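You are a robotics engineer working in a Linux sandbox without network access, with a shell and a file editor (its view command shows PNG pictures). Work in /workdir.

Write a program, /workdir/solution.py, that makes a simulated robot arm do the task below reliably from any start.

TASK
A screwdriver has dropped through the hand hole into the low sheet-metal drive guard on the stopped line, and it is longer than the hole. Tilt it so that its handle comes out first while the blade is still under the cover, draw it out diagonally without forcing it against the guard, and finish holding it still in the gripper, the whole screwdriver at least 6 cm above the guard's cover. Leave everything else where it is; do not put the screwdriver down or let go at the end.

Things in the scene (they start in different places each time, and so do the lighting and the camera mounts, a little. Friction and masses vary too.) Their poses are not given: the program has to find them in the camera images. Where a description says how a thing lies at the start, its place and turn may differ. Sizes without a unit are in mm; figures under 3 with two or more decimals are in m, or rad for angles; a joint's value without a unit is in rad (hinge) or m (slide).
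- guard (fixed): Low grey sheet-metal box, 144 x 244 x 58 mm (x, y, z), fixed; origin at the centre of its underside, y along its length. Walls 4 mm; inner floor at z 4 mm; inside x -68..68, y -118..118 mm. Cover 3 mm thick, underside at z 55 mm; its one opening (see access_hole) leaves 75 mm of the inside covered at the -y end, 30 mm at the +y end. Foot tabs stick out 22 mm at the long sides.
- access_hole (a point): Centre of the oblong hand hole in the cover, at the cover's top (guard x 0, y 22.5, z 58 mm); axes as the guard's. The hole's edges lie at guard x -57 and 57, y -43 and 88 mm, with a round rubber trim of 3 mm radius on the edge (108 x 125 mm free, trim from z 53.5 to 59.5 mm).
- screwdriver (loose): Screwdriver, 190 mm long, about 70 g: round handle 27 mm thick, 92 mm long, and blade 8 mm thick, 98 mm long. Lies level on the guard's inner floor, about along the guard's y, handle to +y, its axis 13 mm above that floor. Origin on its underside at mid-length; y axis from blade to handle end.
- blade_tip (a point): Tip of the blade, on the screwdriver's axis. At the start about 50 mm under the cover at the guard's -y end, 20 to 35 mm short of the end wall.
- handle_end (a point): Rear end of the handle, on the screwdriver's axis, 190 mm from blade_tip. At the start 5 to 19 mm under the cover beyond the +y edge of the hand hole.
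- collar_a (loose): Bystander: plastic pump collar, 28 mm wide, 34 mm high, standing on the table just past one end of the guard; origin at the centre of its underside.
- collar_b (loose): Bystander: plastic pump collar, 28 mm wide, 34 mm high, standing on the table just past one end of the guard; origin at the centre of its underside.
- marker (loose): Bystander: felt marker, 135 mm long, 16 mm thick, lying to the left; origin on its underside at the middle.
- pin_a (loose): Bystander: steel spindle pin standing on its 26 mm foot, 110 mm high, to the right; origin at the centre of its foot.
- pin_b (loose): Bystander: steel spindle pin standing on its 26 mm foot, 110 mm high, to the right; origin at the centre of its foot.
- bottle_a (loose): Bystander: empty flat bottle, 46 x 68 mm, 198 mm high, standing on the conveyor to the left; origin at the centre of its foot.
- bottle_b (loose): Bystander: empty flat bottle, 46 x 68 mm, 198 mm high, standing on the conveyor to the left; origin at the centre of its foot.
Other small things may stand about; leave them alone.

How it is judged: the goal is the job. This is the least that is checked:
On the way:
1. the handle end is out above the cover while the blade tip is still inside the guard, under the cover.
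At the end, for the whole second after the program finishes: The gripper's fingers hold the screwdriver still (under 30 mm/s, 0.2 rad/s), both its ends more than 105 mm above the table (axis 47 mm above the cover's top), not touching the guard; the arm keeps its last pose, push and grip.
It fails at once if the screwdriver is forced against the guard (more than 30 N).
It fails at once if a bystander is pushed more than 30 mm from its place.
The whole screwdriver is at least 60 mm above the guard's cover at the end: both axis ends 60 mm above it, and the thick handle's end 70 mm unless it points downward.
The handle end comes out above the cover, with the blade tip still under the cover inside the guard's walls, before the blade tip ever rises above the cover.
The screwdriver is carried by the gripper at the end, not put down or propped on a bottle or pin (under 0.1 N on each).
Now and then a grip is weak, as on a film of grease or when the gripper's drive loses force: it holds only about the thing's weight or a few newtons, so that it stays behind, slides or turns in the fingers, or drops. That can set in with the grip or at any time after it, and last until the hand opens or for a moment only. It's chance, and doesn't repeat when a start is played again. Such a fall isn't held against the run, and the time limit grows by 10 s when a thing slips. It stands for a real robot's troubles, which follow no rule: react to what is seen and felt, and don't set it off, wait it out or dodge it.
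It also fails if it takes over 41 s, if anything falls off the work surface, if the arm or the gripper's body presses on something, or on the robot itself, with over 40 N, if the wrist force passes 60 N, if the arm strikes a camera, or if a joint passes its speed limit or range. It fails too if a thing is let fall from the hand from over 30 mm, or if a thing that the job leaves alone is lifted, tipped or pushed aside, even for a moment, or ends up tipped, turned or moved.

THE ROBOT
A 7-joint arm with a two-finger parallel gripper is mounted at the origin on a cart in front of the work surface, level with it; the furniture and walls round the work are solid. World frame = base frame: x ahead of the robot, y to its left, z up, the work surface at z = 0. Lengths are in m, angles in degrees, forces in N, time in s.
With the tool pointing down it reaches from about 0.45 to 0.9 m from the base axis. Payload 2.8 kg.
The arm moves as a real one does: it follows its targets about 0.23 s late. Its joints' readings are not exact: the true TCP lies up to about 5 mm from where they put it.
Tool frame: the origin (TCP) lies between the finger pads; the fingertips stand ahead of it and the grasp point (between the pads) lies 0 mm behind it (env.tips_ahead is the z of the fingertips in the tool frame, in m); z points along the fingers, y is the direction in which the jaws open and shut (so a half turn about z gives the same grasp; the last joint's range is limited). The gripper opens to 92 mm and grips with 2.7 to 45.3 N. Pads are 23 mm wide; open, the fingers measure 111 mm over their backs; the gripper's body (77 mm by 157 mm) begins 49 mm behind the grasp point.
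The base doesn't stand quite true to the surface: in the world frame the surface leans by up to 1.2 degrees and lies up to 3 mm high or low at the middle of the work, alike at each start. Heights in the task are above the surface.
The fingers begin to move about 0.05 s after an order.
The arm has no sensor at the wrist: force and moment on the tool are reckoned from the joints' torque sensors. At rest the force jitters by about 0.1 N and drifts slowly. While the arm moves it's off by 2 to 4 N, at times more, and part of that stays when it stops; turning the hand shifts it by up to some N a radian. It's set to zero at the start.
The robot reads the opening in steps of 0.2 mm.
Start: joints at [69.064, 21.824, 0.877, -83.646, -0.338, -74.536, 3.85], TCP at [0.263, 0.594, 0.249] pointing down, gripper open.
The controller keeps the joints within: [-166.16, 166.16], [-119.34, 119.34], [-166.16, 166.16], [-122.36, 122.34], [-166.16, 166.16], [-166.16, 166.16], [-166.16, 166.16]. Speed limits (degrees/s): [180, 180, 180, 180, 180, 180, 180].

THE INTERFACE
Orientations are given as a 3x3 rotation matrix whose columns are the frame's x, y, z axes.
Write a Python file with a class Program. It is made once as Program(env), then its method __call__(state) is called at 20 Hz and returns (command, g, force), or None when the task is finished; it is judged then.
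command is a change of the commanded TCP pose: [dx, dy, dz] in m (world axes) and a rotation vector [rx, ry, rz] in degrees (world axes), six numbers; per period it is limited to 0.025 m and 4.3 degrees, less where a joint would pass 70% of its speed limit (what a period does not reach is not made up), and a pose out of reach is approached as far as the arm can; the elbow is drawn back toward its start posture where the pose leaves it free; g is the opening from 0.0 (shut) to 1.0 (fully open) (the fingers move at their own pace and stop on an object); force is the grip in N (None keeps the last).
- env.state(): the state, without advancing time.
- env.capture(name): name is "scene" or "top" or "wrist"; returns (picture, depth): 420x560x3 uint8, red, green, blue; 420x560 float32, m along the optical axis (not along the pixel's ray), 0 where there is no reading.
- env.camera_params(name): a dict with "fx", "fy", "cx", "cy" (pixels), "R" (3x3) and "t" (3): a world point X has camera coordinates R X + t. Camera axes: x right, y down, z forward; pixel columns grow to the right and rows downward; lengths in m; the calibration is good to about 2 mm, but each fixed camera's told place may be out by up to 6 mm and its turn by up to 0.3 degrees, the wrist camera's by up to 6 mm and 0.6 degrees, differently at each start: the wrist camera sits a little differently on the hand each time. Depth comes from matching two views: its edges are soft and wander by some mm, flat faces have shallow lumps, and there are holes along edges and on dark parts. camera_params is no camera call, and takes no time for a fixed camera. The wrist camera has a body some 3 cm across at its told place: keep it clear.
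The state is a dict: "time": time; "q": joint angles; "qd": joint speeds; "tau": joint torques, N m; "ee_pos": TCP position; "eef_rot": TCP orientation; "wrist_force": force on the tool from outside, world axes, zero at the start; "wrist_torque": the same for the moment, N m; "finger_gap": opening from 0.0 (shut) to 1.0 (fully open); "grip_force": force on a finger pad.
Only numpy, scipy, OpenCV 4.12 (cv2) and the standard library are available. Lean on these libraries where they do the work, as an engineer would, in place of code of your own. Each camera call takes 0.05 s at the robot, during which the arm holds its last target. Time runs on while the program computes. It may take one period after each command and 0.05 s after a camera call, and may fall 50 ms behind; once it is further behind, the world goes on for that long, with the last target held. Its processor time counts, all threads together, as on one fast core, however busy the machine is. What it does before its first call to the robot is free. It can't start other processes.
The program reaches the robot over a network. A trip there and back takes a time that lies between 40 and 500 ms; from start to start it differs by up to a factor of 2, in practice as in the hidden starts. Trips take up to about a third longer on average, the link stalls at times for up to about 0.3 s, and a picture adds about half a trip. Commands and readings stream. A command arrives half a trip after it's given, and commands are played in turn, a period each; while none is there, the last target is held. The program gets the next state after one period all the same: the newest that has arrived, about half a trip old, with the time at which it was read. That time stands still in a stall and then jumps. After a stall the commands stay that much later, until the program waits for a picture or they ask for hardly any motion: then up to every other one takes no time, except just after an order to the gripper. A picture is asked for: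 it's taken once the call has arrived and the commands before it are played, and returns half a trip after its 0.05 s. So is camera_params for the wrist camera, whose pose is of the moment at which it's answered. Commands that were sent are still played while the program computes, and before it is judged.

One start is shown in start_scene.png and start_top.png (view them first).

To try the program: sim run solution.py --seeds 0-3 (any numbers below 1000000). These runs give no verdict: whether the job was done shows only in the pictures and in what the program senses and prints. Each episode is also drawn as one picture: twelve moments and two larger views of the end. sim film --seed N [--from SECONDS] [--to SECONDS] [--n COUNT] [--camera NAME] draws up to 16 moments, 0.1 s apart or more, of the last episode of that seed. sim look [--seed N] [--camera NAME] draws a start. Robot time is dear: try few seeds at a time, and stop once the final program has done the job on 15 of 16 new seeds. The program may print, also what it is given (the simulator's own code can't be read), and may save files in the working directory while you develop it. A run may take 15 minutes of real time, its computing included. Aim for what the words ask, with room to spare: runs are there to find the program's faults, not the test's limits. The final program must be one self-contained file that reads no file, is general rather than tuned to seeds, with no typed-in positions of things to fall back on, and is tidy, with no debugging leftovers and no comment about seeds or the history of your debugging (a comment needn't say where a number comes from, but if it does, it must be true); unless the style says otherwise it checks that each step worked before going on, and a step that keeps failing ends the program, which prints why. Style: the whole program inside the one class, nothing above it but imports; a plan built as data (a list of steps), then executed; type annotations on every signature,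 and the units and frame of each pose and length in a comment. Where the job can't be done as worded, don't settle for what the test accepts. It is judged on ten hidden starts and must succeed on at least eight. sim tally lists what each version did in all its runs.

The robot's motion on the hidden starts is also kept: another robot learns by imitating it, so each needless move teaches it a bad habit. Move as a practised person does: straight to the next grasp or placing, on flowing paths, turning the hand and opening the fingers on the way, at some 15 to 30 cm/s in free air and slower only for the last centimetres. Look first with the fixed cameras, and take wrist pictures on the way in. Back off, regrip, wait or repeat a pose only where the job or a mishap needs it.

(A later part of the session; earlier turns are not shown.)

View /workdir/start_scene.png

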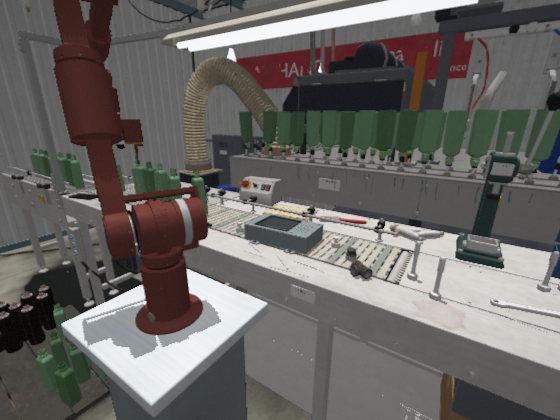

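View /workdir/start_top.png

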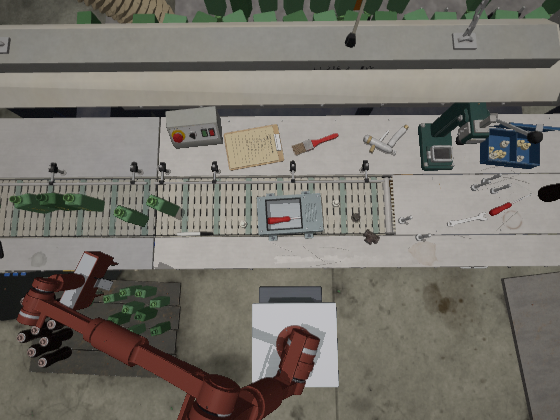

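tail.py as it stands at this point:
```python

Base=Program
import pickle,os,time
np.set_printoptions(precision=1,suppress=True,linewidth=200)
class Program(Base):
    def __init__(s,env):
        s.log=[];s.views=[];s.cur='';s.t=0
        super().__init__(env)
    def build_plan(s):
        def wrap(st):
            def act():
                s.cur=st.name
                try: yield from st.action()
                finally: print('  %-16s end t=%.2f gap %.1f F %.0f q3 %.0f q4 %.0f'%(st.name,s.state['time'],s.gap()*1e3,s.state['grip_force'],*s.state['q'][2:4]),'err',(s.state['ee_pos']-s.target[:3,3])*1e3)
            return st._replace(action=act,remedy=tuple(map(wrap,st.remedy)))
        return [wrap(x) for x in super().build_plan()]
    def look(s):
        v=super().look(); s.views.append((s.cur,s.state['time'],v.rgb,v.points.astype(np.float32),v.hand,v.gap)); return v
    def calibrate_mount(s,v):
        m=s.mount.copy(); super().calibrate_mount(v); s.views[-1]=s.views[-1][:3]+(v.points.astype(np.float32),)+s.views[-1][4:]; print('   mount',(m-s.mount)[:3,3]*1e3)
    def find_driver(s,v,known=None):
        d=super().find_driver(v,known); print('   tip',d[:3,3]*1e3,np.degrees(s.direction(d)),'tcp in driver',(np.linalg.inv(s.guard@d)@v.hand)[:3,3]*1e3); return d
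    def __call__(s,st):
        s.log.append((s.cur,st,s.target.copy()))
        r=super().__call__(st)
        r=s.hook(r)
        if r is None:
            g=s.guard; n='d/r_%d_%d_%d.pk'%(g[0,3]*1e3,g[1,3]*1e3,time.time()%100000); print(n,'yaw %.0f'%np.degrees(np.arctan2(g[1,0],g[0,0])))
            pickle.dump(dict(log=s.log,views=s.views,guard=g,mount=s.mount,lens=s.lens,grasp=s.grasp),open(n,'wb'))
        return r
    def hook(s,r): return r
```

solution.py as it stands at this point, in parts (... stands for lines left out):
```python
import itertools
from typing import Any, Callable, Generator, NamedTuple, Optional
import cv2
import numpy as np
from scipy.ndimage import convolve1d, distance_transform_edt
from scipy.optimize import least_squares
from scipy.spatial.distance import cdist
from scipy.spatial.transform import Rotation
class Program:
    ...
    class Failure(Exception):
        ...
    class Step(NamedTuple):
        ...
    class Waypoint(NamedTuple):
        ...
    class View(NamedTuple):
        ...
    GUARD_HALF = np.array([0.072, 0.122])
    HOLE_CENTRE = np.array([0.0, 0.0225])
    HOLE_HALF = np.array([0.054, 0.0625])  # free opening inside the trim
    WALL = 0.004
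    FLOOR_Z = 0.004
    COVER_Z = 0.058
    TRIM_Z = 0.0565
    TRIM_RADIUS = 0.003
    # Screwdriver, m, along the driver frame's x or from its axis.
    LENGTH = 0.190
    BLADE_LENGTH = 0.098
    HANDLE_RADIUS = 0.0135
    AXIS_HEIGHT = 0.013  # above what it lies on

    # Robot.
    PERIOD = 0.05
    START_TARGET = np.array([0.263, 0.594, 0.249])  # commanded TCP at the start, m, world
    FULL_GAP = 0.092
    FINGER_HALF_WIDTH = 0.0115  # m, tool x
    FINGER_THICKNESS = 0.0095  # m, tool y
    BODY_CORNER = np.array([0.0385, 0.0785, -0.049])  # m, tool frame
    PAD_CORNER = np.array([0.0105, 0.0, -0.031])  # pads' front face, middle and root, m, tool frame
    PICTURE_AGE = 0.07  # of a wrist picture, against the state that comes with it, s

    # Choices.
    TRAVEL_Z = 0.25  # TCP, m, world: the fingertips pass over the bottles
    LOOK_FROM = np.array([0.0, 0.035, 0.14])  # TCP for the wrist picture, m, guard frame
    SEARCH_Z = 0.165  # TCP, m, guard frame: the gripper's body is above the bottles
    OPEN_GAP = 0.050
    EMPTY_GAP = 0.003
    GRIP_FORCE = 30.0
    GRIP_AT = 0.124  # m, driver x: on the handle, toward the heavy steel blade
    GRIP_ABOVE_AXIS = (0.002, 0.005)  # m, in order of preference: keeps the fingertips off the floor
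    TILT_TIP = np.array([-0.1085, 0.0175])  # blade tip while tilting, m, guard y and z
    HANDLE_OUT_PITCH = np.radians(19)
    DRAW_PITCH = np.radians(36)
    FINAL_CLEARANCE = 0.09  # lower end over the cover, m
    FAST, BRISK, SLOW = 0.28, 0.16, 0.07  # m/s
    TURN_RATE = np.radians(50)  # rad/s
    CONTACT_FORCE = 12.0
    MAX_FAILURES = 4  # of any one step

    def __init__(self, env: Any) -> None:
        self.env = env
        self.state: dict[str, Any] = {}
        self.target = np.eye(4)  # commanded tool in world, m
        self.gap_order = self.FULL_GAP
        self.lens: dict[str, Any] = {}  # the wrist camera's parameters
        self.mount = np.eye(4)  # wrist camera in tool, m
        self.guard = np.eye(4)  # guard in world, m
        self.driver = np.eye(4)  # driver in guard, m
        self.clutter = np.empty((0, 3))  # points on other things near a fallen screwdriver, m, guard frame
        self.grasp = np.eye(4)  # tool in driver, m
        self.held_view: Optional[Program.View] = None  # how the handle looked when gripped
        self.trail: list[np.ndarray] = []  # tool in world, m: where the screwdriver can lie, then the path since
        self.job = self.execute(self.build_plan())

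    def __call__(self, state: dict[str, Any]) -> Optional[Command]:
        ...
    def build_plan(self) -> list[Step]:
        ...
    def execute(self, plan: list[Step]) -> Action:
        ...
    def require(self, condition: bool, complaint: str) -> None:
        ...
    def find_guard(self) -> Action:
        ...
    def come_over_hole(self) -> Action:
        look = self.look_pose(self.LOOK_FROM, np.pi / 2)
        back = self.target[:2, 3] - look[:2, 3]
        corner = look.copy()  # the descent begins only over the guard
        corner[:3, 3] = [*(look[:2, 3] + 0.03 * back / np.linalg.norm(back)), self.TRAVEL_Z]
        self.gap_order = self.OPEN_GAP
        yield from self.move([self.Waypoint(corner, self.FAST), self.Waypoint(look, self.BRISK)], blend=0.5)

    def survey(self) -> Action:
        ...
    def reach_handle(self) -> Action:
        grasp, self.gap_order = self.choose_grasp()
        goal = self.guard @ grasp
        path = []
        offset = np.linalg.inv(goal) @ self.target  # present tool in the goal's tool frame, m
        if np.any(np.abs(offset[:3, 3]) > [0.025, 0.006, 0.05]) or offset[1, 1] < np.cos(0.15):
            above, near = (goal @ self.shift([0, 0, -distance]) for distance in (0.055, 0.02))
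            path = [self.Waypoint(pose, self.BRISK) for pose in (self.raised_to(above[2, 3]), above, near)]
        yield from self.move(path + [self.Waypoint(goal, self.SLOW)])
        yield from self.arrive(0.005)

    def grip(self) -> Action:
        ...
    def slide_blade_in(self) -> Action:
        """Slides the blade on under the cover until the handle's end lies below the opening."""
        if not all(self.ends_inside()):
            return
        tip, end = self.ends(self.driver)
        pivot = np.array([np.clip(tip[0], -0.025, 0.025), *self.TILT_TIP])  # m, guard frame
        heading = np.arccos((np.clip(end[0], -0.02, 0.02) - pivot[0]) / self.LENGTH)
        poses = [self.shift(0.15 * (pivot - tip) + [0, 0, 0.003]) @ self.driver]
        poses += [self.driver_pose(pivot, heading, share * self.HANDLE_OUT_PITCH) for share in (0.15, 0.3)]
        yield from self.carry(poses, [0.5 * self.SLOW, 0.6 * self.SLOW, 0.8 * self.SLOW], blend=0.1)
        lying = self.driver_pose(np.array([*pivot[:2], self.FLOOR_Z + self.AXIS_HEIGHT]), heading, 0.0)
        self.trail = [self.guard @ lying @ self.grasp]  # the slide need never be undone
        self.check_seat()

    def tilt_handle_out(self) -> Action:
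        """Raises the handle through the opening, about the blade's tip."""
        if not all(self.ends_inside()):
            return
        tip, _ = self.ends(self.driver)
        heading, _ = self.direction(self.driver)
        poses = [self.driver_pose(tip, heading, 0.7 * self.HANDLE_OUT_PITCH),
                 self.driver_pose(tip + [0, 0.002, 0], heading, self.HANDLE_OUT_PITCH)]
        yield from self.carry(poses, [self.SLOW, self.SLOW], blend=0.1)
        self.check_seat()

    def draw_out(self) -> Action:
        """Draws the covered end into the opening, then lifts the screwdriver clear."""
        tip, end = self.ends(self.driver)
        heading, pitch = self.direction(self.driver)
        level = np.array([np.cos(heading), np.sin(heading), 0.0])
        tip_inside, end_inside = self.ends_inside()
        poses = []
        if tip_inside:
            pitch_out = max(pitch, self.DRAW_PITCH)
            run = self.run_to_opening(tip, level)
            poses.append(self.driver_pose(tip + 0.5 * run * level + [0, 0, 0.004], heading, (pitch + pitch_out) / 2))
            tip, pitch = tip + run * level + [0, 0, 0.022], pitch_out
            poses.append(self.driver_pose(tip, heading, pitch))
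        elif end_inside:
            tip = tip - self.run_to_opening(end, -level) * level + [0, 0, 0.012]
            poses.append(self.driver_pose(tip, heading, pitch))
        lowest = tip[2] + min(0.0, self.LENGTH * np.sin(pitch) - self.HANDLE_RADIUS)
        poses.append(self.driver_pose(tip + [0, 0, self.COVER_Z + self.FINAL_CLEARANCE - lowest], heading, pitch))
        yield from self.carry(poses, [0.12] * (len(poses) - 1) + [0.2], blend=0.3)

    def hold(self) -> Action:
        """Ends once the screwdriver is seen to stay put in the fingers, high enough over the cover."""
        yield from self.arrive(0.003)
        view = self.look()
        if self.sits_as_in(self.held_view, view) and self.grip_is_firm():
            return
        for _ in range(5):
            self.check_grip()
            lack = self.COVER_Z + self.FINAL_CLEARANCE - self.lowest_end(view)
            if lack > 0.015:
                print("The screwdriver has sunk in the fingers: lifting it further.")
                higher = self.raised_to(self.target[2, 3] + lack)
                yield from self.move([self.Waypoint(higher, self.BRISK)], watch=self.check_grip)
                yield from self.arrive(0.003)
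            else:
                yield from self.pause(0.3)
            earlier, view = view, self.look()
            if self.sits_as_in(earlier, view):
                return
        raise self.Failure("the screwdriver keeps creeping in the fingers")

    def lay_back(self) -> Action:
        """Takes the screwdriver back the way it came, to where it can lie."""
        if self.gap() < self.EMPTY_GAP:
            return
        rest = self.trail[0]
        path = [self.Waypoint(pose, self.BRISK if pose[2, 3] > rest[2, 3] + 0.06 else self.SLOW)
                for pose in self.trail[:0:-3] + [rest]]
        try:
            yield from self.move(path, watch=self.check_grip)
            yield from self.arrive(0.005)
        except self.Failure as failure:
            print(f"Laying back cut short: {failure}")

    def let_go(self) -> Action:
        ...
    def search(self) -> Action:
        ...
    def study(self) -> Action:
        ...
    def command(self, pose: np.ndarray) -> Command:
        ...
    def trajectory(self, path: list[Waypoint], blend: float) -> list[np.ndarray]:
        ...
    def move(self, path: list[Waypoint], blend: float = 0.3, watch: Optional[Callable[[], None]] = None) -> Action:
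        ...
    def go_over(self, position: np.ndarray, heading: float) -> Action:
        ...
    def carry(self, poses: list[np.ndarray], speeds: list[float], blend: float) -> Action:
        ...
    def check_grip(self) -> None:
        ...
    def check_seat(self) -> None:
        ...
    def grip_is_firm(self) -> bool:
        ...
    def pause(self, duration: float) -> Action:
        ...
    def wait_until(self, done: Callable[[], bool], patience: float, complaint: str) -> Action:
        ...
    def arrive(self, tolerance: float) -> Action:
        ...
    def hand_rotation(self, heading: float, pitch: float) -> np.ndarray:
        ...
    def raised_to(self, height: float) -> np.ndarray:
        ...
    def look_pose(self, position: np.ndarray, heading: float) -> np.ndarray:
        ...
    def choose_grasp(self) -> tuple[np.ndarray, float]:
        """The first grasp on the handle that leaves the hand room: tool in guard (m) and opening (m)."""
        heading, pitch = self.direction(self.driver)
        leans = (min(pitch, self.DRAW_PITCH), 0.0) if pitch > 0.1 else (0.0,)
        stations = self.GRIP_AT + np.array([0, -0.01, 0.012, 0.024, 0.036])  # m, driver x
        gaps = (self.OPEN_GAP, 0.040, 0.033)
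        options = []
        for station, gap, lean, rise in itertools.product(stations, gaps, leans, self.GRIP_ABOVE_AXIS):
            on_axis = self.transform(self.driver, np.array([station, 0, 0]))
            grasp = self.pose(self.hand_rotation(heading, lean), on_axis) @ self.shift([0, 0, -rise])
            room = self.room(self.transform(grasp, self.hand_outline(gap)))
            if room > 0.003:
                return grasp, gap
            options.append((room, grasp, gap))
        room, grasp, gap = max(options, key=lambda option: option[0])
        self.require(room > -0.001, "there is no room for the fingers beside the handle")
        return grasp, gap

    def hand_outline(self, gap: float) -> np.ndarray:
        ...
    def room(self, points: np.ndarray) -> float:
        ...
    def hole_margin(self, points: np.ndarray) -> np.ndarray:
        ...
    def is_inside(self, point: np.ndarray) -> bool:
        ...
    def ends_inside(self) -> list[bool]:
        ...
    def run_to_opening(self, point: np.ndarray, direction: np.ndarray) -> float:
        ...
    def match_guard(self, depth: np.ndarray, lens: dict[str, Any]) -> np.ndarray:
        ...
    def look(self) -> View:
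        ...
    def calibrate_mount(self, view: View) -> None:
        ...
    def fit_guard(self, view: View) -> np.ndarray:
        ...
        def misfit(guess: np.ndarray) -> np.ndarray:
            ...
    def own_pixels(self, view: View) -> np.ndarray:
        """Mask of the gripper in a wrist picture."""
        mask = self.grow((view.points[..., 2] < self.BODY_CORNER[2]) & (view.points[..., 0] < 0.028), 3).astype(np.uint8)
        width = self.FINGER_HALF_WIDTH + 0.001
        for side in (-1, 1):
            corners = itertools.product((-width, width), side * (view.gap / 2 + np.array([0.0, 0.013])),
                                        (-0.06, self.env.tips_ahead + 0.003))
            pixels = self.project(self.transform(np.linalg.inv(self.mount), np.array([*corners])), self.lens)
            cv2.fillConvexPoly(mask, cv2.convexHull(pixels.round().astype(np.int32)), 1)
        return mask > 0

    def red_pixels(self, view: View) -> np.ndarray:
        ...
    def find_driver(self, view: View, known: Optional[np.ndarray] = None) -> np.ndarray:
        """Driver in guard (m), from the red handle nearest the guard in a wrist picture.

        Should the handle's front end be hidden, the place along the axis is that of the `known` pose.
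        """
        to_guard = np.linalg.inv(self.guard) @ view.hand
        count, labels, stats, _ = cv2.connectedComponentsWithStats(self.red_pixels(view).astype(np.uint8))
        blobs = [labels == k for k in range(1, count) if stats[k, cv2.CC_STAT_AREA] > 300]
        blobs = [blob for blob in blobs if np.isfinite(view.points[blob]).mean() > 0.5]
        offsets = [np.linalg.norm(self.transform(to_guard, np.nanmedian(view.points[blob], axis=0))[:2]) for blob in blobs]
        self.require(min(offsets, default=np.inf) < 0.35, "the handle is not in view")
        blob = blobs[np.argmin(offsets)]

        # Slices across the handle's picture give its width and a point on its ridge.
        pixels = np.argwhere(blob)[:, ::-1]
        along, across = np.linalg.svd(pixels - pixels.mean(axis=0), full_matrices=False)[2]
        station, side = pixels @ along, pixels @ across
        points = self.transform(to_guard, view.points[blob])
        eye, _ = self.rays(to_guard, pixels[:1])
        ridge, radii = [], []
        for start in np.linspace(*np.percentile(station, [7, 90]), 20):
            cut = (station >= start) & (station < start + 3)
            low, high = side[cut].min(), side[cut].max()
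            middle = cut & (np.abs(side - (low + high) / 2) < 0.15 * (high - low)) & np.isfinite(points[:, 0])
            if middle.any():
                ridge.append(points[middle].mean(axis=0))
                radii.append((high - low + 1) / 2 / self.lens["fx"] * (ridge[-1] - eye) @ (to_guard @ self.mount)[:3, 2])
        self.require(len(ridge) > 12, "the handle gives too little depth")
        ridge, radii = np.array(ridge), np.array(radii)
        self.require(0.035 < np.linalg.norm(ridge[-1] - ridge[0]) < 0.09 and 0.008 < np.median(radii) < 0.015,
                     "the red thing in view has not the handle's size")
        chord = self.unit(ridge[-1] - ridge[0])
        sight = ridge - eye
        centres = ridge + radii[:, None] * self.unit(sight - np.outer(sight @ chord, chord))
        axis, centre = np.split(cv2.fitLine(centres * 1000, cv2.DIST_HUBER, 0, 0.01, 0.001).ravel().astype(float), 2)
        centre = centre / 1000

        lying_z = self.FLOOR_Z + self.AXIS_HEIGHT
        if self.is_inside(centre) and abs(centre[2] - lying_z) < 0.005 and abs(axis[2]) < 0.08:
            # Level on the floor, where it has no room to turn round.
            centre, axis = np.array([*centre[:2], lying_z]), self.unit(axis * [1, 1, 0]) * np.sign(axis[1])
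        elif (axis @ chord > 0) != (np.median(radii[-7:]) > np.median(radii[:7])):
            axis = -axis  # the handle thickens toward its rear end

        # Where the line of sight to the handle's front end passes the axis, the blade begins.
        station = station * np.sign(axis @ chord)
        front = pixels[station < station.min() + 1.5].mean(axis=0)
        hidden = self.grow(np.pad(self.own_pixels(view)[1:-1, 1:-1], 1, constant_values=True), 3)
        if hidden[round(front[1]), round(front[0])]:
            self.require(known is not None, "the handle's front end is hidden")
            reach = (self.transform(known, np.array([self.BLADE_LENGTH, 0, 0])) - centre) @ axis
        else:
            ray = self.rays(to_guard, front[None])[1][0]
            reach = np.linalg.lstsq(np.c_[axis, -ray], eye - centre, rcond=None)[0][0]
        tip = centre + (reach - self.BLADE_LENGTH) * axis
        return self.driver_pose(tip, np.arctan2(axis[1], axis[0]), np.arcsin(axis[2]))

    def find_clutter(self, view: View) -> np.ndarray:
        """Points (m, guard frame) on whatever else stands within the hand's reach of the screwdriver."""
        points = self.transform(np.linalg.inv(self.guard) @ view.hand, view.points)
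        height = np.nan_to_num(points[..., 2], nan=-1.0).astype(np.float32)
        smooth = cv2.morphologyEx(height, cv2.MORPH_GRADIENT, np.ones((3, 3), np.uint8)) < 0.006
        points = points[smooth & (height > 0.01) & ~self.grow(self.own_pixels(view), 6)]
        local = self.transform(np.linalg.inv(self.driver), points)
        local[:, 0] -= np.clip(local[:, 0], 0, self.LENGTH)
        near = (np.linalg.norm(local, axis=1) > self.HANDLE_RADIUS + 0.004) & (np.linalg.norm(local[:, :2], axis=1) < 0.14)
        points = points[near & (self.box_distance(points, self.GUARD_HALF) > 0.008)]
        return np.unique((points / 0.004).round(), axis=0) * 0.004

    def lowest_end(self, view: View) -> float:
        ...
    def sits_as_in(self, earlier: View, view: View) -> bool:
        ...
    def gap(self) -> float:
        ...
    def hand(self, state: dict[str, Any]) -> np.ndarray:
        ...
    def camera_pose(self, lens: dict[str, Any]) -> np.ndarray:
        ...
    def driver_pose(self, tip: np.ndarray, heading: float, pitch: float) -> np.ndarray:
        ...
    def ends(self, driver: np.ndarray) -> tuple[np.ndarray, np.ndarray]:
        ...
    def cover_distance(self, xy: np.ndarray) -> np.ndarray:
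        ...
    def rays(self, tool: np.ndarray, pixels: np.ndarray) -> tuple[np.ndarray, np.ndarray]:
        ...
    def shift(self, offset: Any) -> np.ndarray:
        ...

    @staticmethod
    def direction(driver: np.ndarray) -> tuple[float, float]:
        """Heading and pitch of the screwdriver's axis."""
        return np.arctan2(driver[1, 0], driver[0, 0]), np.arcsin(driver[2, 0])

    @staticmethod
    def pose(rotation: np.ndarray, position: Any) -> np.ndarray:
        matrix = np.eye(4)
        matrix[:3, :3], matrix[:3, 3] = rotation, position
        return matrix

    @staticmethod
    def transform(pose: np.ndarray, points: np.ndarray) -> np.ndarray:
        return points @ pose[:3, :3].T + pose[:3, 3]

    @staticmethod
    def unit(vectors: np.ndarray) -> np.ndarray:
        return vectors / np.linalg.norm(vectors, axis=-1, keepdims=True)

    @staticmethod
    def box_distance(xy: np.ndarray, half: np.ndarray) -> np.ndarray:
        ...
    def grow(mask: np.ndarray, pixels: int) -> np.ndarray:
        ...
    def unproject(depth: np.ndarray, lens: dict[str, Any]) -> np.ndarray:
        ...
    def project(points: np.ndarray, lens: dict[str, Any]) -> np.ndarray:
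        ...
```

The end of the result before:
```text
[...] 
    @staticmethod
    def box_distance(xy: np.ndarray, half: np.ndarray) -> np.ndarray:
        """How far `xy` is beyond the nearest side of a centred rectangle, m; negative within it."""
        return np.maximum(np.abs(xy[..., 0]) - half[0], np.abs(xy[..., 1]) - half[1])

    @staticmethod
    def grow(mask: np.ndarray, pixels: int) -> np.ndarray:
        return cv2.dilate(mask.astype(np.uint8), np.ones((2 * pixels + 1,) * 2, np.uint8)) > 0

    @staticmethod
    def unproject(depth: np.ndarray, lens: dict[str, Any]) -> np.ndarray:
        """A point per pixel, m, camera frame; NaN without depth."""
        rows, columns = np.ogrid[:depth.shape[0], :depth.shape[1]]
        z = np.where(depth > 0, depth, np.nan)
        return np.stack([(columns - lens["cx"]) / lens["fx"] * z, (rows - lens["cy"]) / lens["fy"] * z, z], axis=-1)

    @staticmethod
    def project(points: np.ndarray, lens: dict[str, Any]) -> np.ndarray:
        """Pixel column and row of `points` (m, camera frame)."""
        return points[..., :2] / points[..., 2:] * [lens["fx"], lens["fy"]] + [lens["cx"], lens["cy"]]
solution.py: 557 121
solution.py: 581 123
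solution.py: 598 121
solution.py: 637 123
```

```bash
cd /workdir; cat > e5.py <<'E'
exec(open('ed.py').read())
rp('''        mask = self.grow((view.points[..., 2] < self.BODY_CORNER[2]) & (view.points[..., 0] < 0.028), 3).astype(np.uint8)
''','''        body = (view.points[..., 2] < self.BODY_CORNER[2]) & (view.points[..., 0] < 0.028)
        mask = self.grow(body, 3).astype(np.uint8)
''')
rp('''        offsets = [np.linalg.norm(self.transform(to_guard, np.nanmedian(view.points[blob], axis=0))[:2]) for blob in blobs]
''','''        places = [self.transform(to_guard, np.nanmedian(view.points[blob], axis=0)) for blob in blobs]  # m, guard frame
        offsets = [np.linalg.norm(place[:2]) for place in places]
''')
rp('''                radii.append((high - low + 1) / 2 / self.lens["fx"] * (ridge[-1] - eye) @ (to_guard @ self.mount)[:3, 2])
''','''                radii.append((high - low + 1) / 2 / self.lens["fx"] * (ridge[-1] - eye) @ forward)
''')
rp('''        eye, _ = self.rays(to_guard, pixels[:1])
''','''        forward, eye = (to_guard @ self.mount)[:3, 2:].T  # the camera's axis and place (m), guard frame
''')
rp("self.transform(to_guard, view.points[blob])\n","self.transform(to_guard, view.points[blob])  # m, guard frame\n")
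rp('''        near = (np.linalg.norm(local, axis=1) > self.HANDLE_RADIUS + 0.004) & (np.linalg.norm(local[:, :2], axis=1) < 0.14)
        points = points[near & (self''','''        other = np.linalg.norm(local, axis=1) > self.HANDLE_RADIUS + 0.004
        near = np.linalg.norm(local[:, :2], axis=1) < 0.14
        points = points[other & near & (self''')
rp("self.transform(np.linalg.inv(self.driver), points)\n","self.transform(np.linalg.inv(self.driver), points)  # m, driver frame\n")
rp('''        tip, end = self.ends(self.driver)
        pivot''','''        tip, end = self.ends(self.driver)  # m, guard frame
        pivot''')
rp("        tip, _ = self.ends(self.driver)\n","        tip, _ = self.ends(self.driver)  # m, guard frame\n")
rp("        tip, end = self.ends(self.driver)\n","        tip, end = self.ends(self.driver)  # m, guard frame\n")
rp("        goal = self.guard @ grasp\n","        goal = self.guard @ grasp  # tool in world, m\n")
rp("look = self.look_pose(self.LOOK_FROM, np.pi / 2)\n","look = self.look_pose(self.LOOK_FROM, np.pi / 2)  # tool in world, m\n")
rp("        rest = self.trail[0]\n","        rest = self.trail[0]  # tool in world, m\n")
rp("- self.lowest_end(view)\n","- self.lowest_end(view)  # m\n")
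rp("    FULL_GAP = 0.092\n","    FULL_GAP = 0.092  # m\n")
rp("    OPEN_GAP = 0.050\n    EMPTY_GAP = 0.003\n    GRIP_FORCE = 30.0\n","    OPEN_GAP = 0.050  # m\n    EMPTY_GAP = 0.003  # m: less than the blade is thick\n    GRIP_FORCE = 30.0  # N\n")
rp("    CONTACT_FORCE = 12.0\n","    CONTACT_FORCE = 12.0  # N\n")
rp("    PERIOD = 0.05\n","    PERIOD = 0.05  # s\n")
rp("        self.gap_order = self.FULL_GAP\n","        self.gap_order = self.FULL_GAP  # commanded opening, m\n")
rp("gaps = (self.OPEN_GAP, 0.040, 0.033)\n","gaps = (self.OPEN_GAP, 0.040, 0.033)  # m\n")
rp("position: Any) -> np.ndarray:\n",'position: Any) -> np.ndarray:\n        """The pose with these axes and this origin (m), in the frame they are given in."""\n')
rp("def transform(pose: np.ndarray, points: np.ndarray) -> np.ndarray:\n",'def transform(pose: np.ndarray, points: np.ndarray) -> np.ndarray:\n        """`points` (m) taken from the pose\'s own frame to the frame that it is given in."""\n')
open('solution.py','w').write(s)
E
python3 e5.py; awk 'length>120{print FILENAME": "FNR" "length}' solution.py
sed -i "s/views=s.views,/views=s.views[:12],/; s/print(n,'yaw/print('minq4',min(l[1]['q'][3] for l in s.log),n,'yaw/" tail.py
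rm d/r_*; cat solution.py tail.py drop.py > dev.py; (sim run dev.py --seeds 9;sim run dev.py --seeds 13; sim run dev.py --seeds 10) | grep -v -E "find guard|come over|survey|mount"
```

```text
seed 9: ran (15.44 s, 0.07 s of it while the program computed)
  peaks (forces smoothed over 0.04 s; joint_speed as a share of its limit): {'wrist_N': 3.01, 'joint_speed': 0.33}
  printed:
       tip [ 13.4 -85.4  17. ] [95.  0.] tcp in driver [125.1  -2.4 131.7]
      reach handle     end t=5.65 gap 50.0 F 0 q3 -28 q4 -118 err [0.3 0.3 4.1]
       tip [ 13.  -88.3  17. ] [94.6  0. ] tcp in driver [127.1  -0.    3. ]
      grip             end t=6.15 gap 22.9 F 30 q3 -28 q4 -118 err [ 0.3  0.3 -0.5]
      slide blade in   end t=7.08 gap 22.9 F 30 q3 -26 q4 -115 err [-0.1  1.8 -2.6]
      tilt handle out  end t=7.78 gap 22.9 F 30 q3 -22 q4 -108 err [-0.1  1.1 -5.6]
       DROP at 0.22 9.175
      draw out         end t=9.38 gap 22.9 F 30 q3 -11 q4 -103 err [  0.1   0.8 -27.5]
    Taking it to hang straight down: the red thing in view has not the handle's size
    The screwdriver has sunk in the fingers: lifting it further.
      hold             end t=9.88 gap 2.9 F 0 q3 -8 q4 -102 err [ 0.1  0.3 -0.5]
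    'hold' failed: the screwdriver has left the fingers
      lay back         end t=9.88 gap 2.9 F 0 q3 -8 q4 -102 err [ 0.1  0.3 -0.5]
      let go           end t=10.28 gap 48.4 F 0 q3 -7 q4 -102 err [0.8 0.  1.1]
       tip [  6.3 -27.   70.3] [93.  -0.5] tcp in driver [105.9   1.7 157.1]
      search           end t=10.44 gap 50.0 F 0 q3 -7 q4 -102 err [0.8 0.1 1.2]
       tip [  7.1 -26.9  71.7] [93.4 -0.9] tcp in driver [104.7   2.1 156.4]
      study            end t=10.58 gap 50.0 F 0 q3 -6 q4 -102 err [0.4 0.2 0.8]
      reach handle     end t=12.34 gap 50.0 F 0 q3 -12 q4 -122 err [-0.   0.7  3.4]
       tip [  6.8 -32.3  69.4] [93.1 -0. ] tcp in driver [129.9  -0.    6.2]
      grip             end t=12.86 gap 22.9 F 30 q3 -13 q4 -122 err [-0.1  0.5 -0.6]
      slide blade in   end t=12.86 gap 22.9 F 30 q3 -13 q4 -122 err [-0.1  0.5 -0.6]
      tilt handle out  end t=12.86 gap 22.9 F 30 q3 -13 q4 -122 err [-0.1  0.5 -0.6]
      draw out         end t=13.65 gap 22.9 F 30 q3 -13 q4 -118 err [  0.2   0.9 -25. ]
      hold             end t=14.11 gap 22.9 F 30 q3 -14 q4 -117 err [-0.3  0.4 -0.6]
    Holding the screwdriver above the guard.
    minq4 -121.9631823895278 d/r_438_-164_25669.pk yaw 12
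seed 9 drawn, picture: /workdir/pics/film_36_9.png
1 run
seed 13: ran (14.25 s, 0.07 s of it while the program computed)
  peaks (forces smoothed over 0.04 s; joint_speed as a share of its limit): {'wrist_N': 2.75, 'joint_speed': 0.3}
  printed:
       tip [-19.8 -85.   17. ] [84.3  0. ] tcp in driver [126.9  -8.4 126.7]
      reach handle     end t=4.30 gap 50.0 F 0 q3 -9 q4 -115 err [0.2 0.3 4.6]
       tip [-19.8 -87.3  17. ] [84.2  0. ] tcp in driver [126.7   0.1   3.1]
      grip             end t=4.80 gap 22.6 F 30 q3 -9 q4 -115 err [ 0.4  0.4 -0.5]
      slide blade in   end t=5.74 gap 22.6 F 30 q3 -9 q4 -118 err [ 0.8  0.4 -2.3]
      tilt handle out  end t=6.42 gap 22.6 F 30 q3 -11 q4 -121 err [-0.8  2.2 -6. ]
       DROP at 0.13 7.325
      draw out         end t=8.03 gap 24.9 F 0 q3 -9 q4 -118 err [ -0.5   1.5 -47.2]
      hold             end t=8.69 gap 0.4 F 0 q3 -9 q4 -115 err [-0.   0.4 -0.2]
    'hold' failed: the screwdriver has left the fingers
      lay back         end t=8.69 gap 0.4 F 0 q3 -9 q4 -115 err [-0.   0.4 -0.2]
      let go           end t=9.09 gap 48.8 F 0 q3 -9 q4 -115 err [0.1 0.4 0.4]
       tip [-13.6 -33.5  71.7] [84.2 -0.6] tcp in driver [112.4  -1.  154.8]
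      search           end t=9.23 gap 50.0 F 0 q3 -9 q4 -115 err [0.1 0.4 0.5]
       tip [-14.2 -33.5  72. ] [84.  -0.7] tcp in driver [112.   -1.2 154.8]
      study            end t=9.37 gap 50.0 F 0 q3 -9 q4 -115 err [0.1 0.4 0.5]
      reach handle     end t=11.07 gap 50.0 F 0 q3 -5 q4 -108 err [-0.3  0.7  4.3]
       tip [-13.8 -39.   71.4] [84.4 -0.3] tcp in driver [130.1   0.2   5.7]
      grip             end t=11.68 gap 22.9 F 30 q3 -5 q4 -109 err [ 0.1  0.7 -0.6]
      slide blade in   end t=11.68 gap 22.9 F 30 q3 -5 q4 -109 err [ 0.1  0.7 -0.6]
      tilt handle out  end t=11.68 gap 22.9 F 30 q3 -5 q4 -109 err [ 0.1  0.7 -0.6]
      draw out         end t=12.48 gap 22.9 F 30 q3 -5 q4 -105 err [  0.3   0.7 -21. ]
      hold             end t=12.93 gap 22.9 F 30 q3 -5 q4 -104 err [ 0.  -0.4 -0.5]
    Holding the screwdriver above the guard.
    minq4 -121.84672159235204 d/r_433_207_25691.pk yaw -11
seed 13 drawn, picture: /workdir/pics/film_37_13.png
1 run
seed 10: ran (15.07 s, 0.12 s of it while the program computed)
  peaks (forces smoothed over 0.04 s; joint_speed as a share of its limit): {'wrist_N': 2.13, 'joint_speed': 0.23}
  printed:
       tip [  6.5 -94.   17. ] [93.8  0. ] tcp in driver [135.1   0.7 126.6]
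      reach handle     end t=5.77 gap 50.0 F 0 q3 -20 q4 -116 err [0.3 0.3 3.8]
       tip [  6.5 -96.   17. ] [93.6  0. ] tcp in driver [126.5  -0.2   3. ]
      grip             end t=6.25 gap 22.6 F 30 q3 -20 q4 -116 err [ 0.5  0.3 -0.5]
      slide blade in   end t=7.03 gap 22.6 F 30 q3 -18 q4 -116 err [-1.7  0.5 -3.1]
      tilt handle out  end t=7.72 gap 22.6 F 30 q3 -15 q4 -115 err [-1.   1.1 -6.1]
    'tilt handle out' failed: the screwdriver has slipped in the fingers
      lay back         end t=8.92 gap 22.6 F 30 q3 -20 q4 -116 err [2.  2.7 2.9]
      let go           end t=9.22 gap 48.4 F 0 q3 -20 q4 -117 err [0.4 0.6 0.9]
       tip [   7.  -106.7   17. ] [93.6  0. ] tcp in driver [125.3   0.5   3.8]
      search           end t=9.35 gap 50.0 F 0 q3 -20 q4 -117 err [0.2 0.3 0.7]
       tip [   7.1 -106.3   17. ] [93.6  0. ] tcp in driver [124.7   0.6   3.6]
      study            end t=9.47 gap 50.0 F 0 q3 -20 q4 -117 err [0.2 0.3 0.6]
      reach handle     end t=9.82 gap 50.0 F 0 q3 -20 q4 -117 err [-0.6  0.7  0.9]
       tip [   6. -107.   17.] [93.5  0. ] tcp in driver [124.9  -0.2   2.2]
      grip             end t=10.31 gap 22.6 F 30 q3 -20 q4 -116 err [-0.4  0.3 -0.2]
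      slide blade in   end t=10.83 gap 22.6 F 30 q3 -19 q4 -116 err [-0.4 -0.  -4.8]
      tilt handle out  end t=11.50 gap 22.6 F 30 q3 -15 q4 -115 err [-0.6  0.8 -6.6]
      draw out         end t=13.11 gap 22.6 F 30 q3 -10 q4 -109 err [  0.5  -0.3 -23.6]
      hold             end t=13.70 gap 22.6 F 30 q3 -9 q4 -108 err [0.1 0.9 0. ]
    Holding the screwdriver above the guard.
    minq4 -116.61377211339102 d/r_460_-95_25714.pk yaw -16
seed 10 drawn, picture: /workdir/pics/film_38_10.png
1 run
```

```bash
cd /workdir; sim run solution.py --seeds 100-107 | tee f1.txt; sim run solution.py --seeds 108-115 | tee f2.txt
python3 - <<'E'
import re,cv2,numpy as np
F=re.findall(r'seed (\d+) drawn, picture: (\S+)',open('f1.txt').read()+open('f2.txt').read())
I=[]
for s,f in F:
    i=cv2.imread(f); a=cv2.resize(i[675:1125,130:470],(227,300)); b=cv2.resize(i[450+20:450+160,900+80:900+220],(300,300),interpolation=cv2.INTER_CUBIC)
    c=np.hstack([a,b]); cv2.putText(c,s,(5,290),0,.8,(0,255,255),2); I.append(c)
cv2.imwrite('a.png',np.vstack([np.hstack(I[i:i+4]) for i in range(0,16,4)]))
E
```

View /workdir/a.png

```text
seed 100: ran (10.53 s, 0.07 s of it while the program computed)
  peaks (forces smoothed over 0.04 s; joint_speed as a share of its limit): {'wrist_N': 2.4, 'joint_speed': 0.23}
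  printed:
    Holding the screwdriver above the guard.
seed 101: ran (10.83 s, 0.08 s of it while the program computed)
  peaks (forces smoothed over 0.04 s; joint_speed as a share of its limit): {'wrist_N': 3.38, 'joint_speed': 0.27}
  printed:
    Holding the screwdriver above the guard.
seed 102: ran (10.65 s, 0.07 s of it while the program computed)
  peaks (forces smoothed over 0.04 s; joint_speed as a share of its limit): {'wrist_N': 2.72, 'joint_speed': 0.24}
  printed:
    Holding the screwdriver above the guard.
seed 103: ran (10.13 s, 0.07 s of it while the program computed)
  peaks (forces smoothed over 0.04 s; joint_speed as a share of its limit): {'wrist_N': 4.52, 'joint_speed': 0.32}
  printed:
    Holding the screwdriver above the guard.
seed 104: ran (10.47 s, 0.07 s of it while the program computed)
  peaks (forces smoothed over 0.04 s; joint_speed as a share of its limit): {'wrist_N': 3.73, 'joint_speed': 0.23}
  printed:
    Holding the screwdriver above the guard.
seed 105: ran (10.09 s, 0.07 s of it while the program computed)
  peaks (forces smoothed over 0.04 s; joint_speed as a share of its limit): {'wrist_N': 2.34, 'joint_speed': 0.26}
  printed:
    Holding the screwdriver above the guard.
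seed 106: ran (11.47 s, 0.07 s of it while the program computed)
  peaks (forces smoothed over 0.04 s; joint_speed as a share of its limit): {'wrist_N': 3.82, 'joint_speed': 0.3}
  printed:
    Holding the screwdriver above the guard.
seed 107: ran (10.92 s, 0.07 s of it while the program computed)
  peaks (forces smoothed over 0.04 s; joint_speed as a share of its limit): {'wrist_N': 2.32, 'joint_speed': 0.3}
  printed:
    Holding the screwdriver above the guard.
seed 100 drawn, picture: /workdir/pics/film_46_100.png
seed 101 drawn, picture: /workdir/pics/film_46_101.png
seed 102 drawn, picture: /workdir/pics/film_46_102.png
seed 103 drawn, picture: /workdir/pics/film_46_103.png
seed 104 drawn, picture: /workdir/pics/film_46_104.png
seed 105 drawn, picture: /workdir/pics/film_46_105.png
seed 106 drawn, picture: /workdir/pics/film_46_106.png
seed 107 drawn, picture: /workdir/pics/film_46_107.png
8 run
seed 108: ran (10.37 s, 0.07 s of it while the program computed)
  peaks (forces smoothed over 0.04 s; joint_speed as a share of its limit): {'wrist_N': 2.21, 'joint_speed': 0.24}
  printed:
    Holding the screwdriver above the guard.
seed 109: ran (9.98 s, 0.07 s of it while the program computed)
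  peaks (forces smoothed over 0.04 s; joint_speed as a share of its limit): {'wrist_N': 2.87, 'joint_speed': 0.25}
  printed:
    Holding the screwdriver above the guard.
seed 110: ran (10.51 s, 0.07 s of it while the program computed)
  peaks (forces smoothed over 0.04 s; joint_speed as a share of its limit): {'wrist_N': 3.62, 'joint_speed': 0.25}
  printed:
    Holding the screwdriver above the guard.
seed 111: ran (10.34 s, 0.07 s of it while the program computed)
  peaks (forces smoothed over 0.04 s; joint_speed as a share of its limit): {'wrist_N': 3.24, 'joint_speed': 0.28}
  printed:
    Holding the screwdriver above the guard.
seed 112: ran (10.32 s, 0.06 s of it while the program computed)
  peaks (forces smoothed over 0.04 s; joint_speed as a share of its limit): {'wrist_N': 1.96, 'joint_speed': 0.3}
  printed:
    Holding the screwdriver above the guard.
seed 113: ran (11.19 s, 0.07 s of it while the program computed)
  peaks (forces smoothed over 0.04 s; joint_speed as a share of its limit): {'wrist_N': 4.52, 'joint_speed': 0.28}
  printed:
    Holding the screwdriver above the guard.
seed 114: ran (11.13 s, 0.07 s of it while the program computed)
  peaks (forces smoothed over 0.04 s; joint_speed as a share of its limit): {'wrist_N': 3.5, 'joint_speed': 0.31}
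  printed:
    Holding the screwdriver above the guard.
seed 115: ran (10.77 s, 0.07 s of it while the program computed)
  peaks (forces smoothed over 0.04 s; joint_speed as a share of its limit): {'wrist_N': 2.74, 'joint_speed': 0.31}
  printed:
    Holding the screwdriver above the guard.
seed 108 drawn, picture: /workdir/pics/film_54_108.png
seed 109 drawn, picture: /workdir/pics/film_54_109.png
seed 110 drawn, picture: /workdir/pics/film_54_110.png
seed 111 drawn, picture: /workdir/pics/film_54_111.png
seed 112 drawn, picture: /workdir/pics/film_54_112.png
seed 113 drawn, picture: /workdir/pics/film_54_113.png
seed 114 drawn, picture: /workdir/pics/film_54_114.png
seed 115 drawn, picture: /workdir/pics/film_54_115.png
8 run
```

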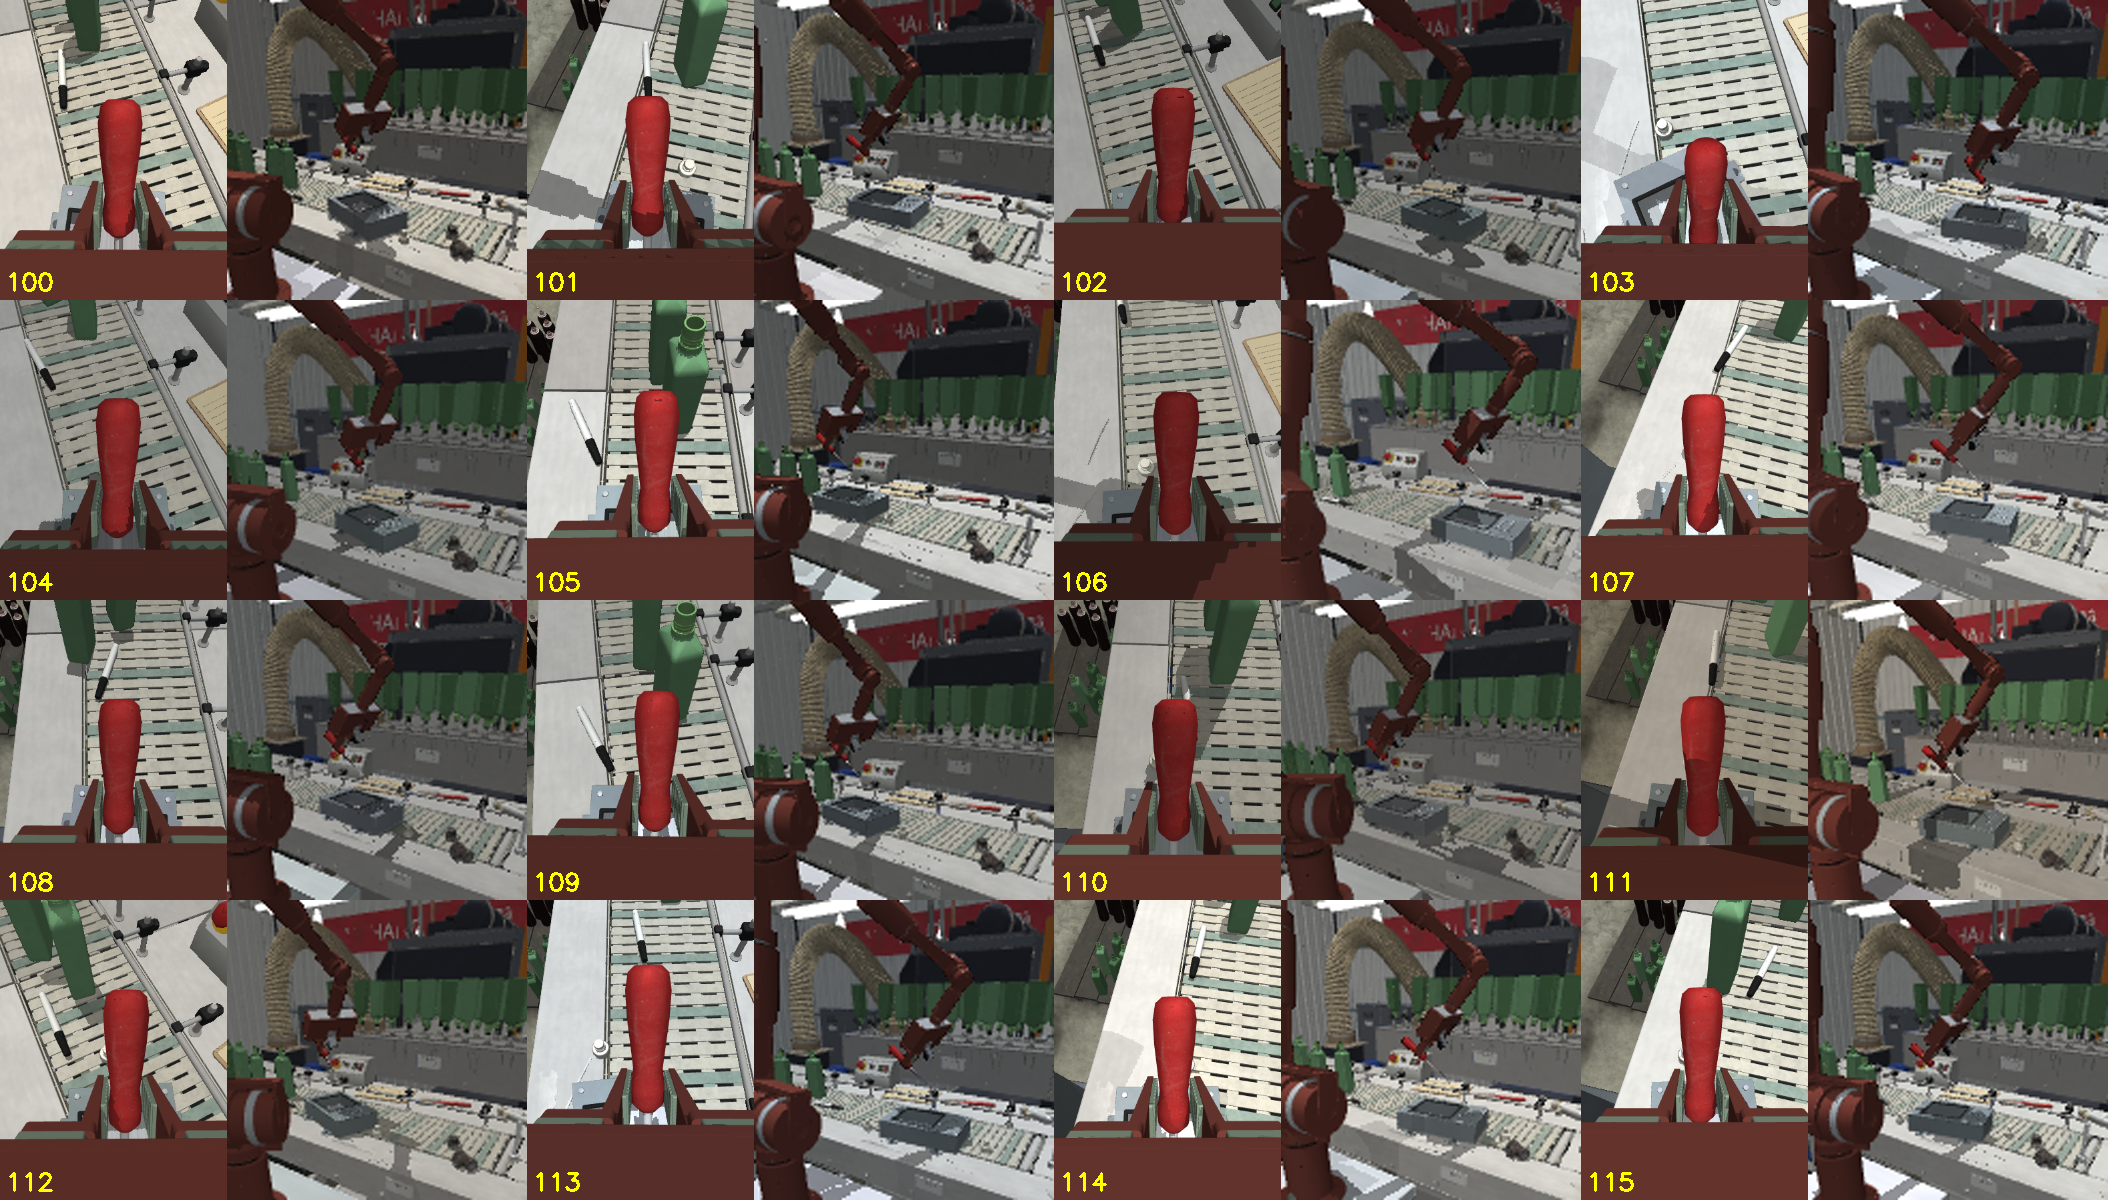

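```bash
cd /workdir; sim film --seed 103 --from 3.5 --to 10.1 --n 16 --camera wrist
```

View /workdir/pics/film_46_103.png

```text
picture: /workdir/pics/part_0_103.png
```

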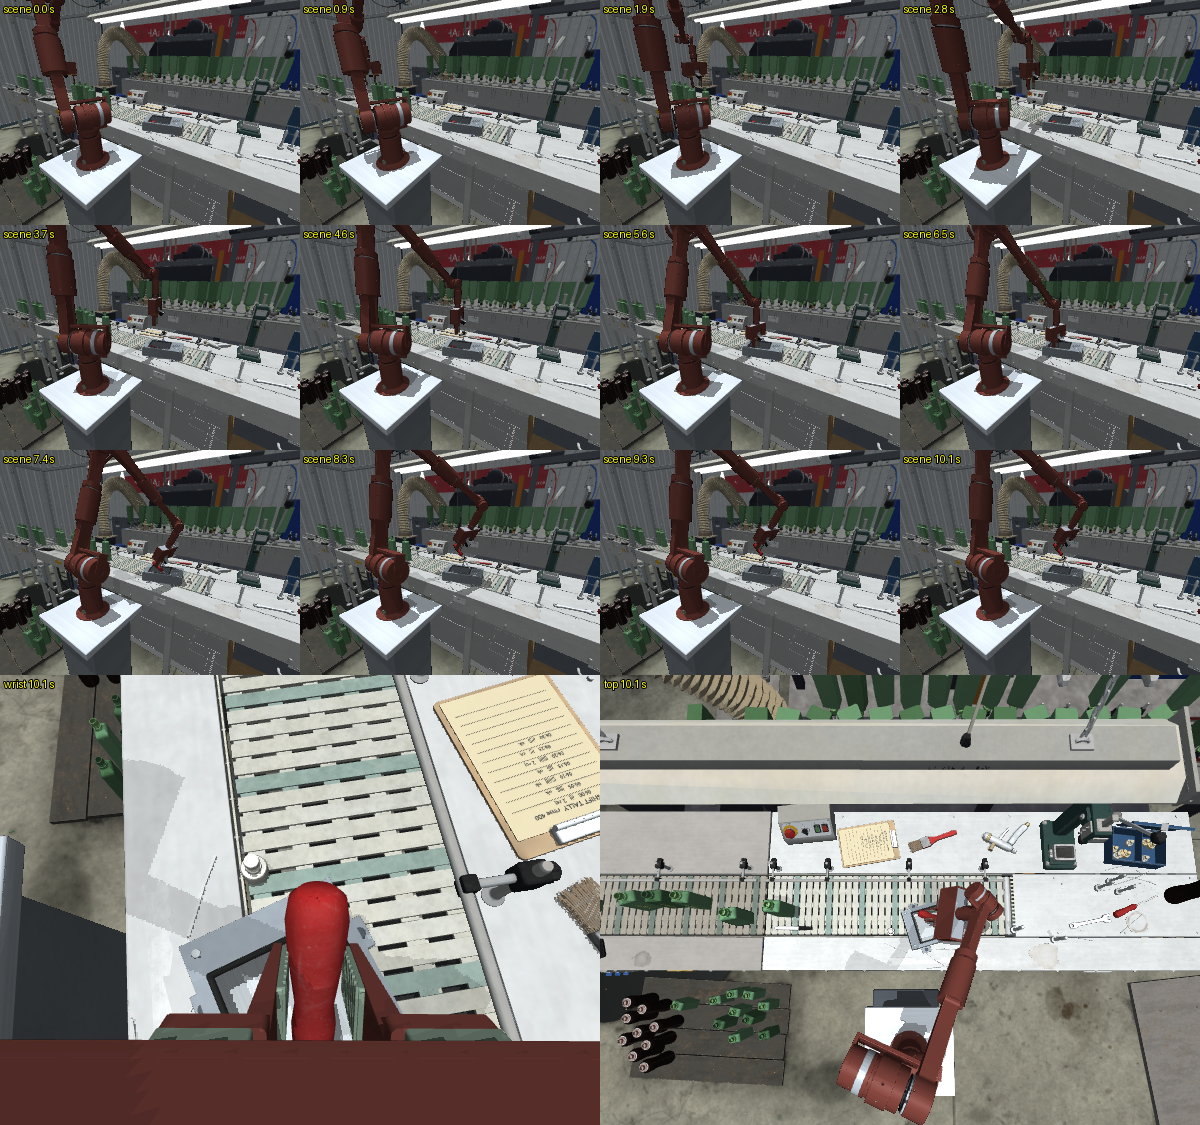

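View /workdir/pics/part_0_103.png

```bash
cd /workdir; rm d/r_*; cat solution.py tail.py > dev.py; sim run dev.py --seeds 103
```

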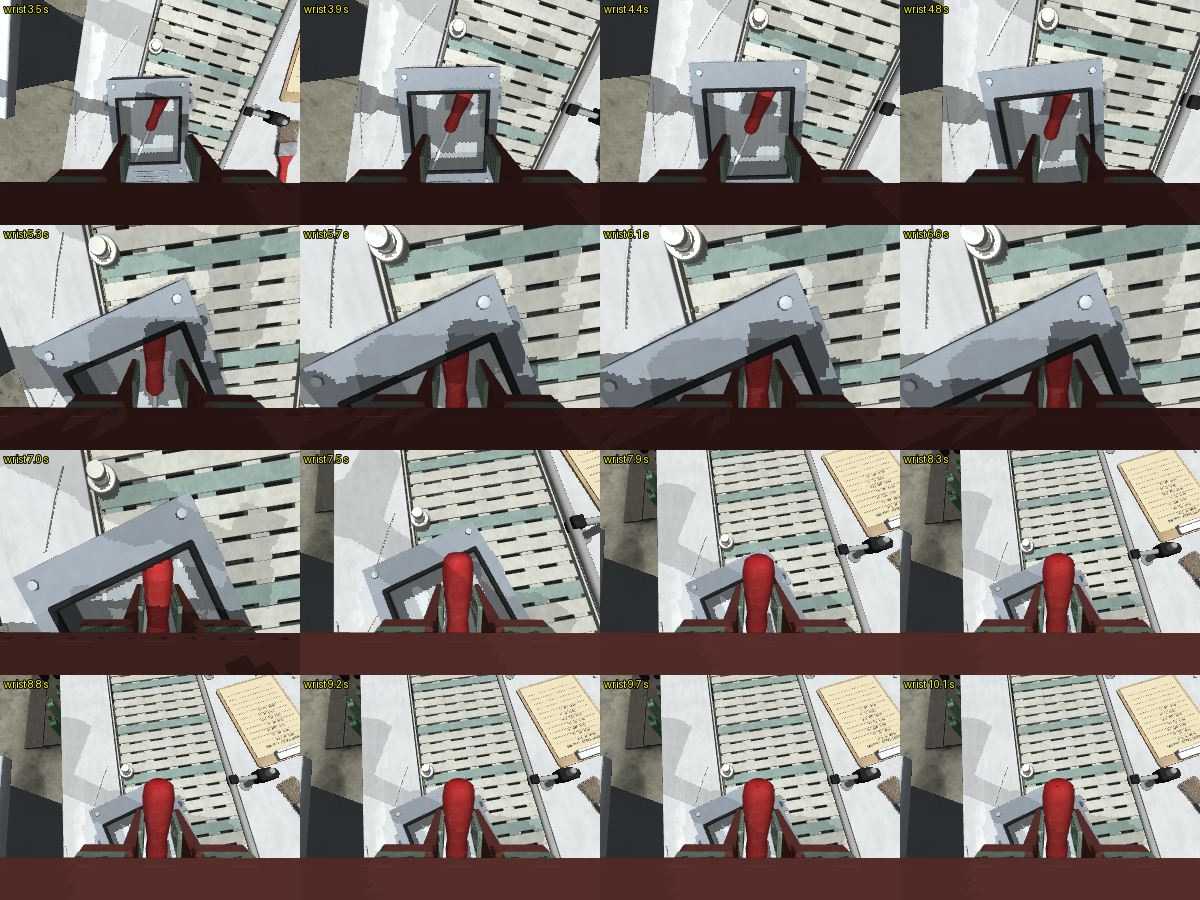

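```text
seed 103: ran (10.13 s, 0.07 s of it while the program computed)
  peaks (forces smoothed over 0.04 s; joint_speed as a share of its limit): {'wrist_N': 4.52, 'joint_speed': 0.32}
  printed:
      find guard       end t=0.00 gap 92.1 F 0 q3 1 q4 -84 err [-2.7  2.5 -1.6]
      come over hole   end t=3.81 gap 50.0 F 0 q3 -30 q4 -112 err [-2.8 10.6 38.9]
       mount [-1.5  2.9  0.8]
       tip [ 73.4 169.7  31.9] [-115.5   -6. ] tcp in driver [125.7  -8.5 125.2]
      survey           end t=4.31 gap 50.0 F 0 q3 -29 q4 -114 err [0.1 0.7 2.1]
      reach handle     end t=5.85 gap 32.9 F 0 q3 -28 q4 -117 err [0.2 0.3 2.6]
       tip [-7.9 -7.5 11.3] [66.4  4.6] tcp in driver [72.6  0.3  4.7]
      grip             end t=6.34 gap 24.6 F 30 q3 -28 q4 -117 err [ 0.3  0.3 -0.5]
      slide blade in   end t=6.34 gap 24.6 F 30 q3 -28 q4 -117 err [ 0.3  0.3 -0.5]
      tilt handle out  end t=6.34 gap 24.6 F 30 q3 -28 q4 -117 err [ 0.3  0.3 -0.5]
      draw out         end t=7.89 gap 24.6 F 30 q3 -19 q4 -109 err [ -1.3   1.2 -26. ]
       tip [ -7.8  -0.  138.4] [63.6 43.7] tcp in driver [73.5 -0.2  5.4]
      hold             end t=8.80 gap 24.6 F 30 q3 -15 q4 -108 err [1.2 0.  1.4]
    Holding the screwdriver above the guard.
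    minq4 -116.67116201800424 d/r_455_-108_26071.pk yaw 16
seed 103 drawn, picture: /workdir/pics/film_55_103.png
1 run
```

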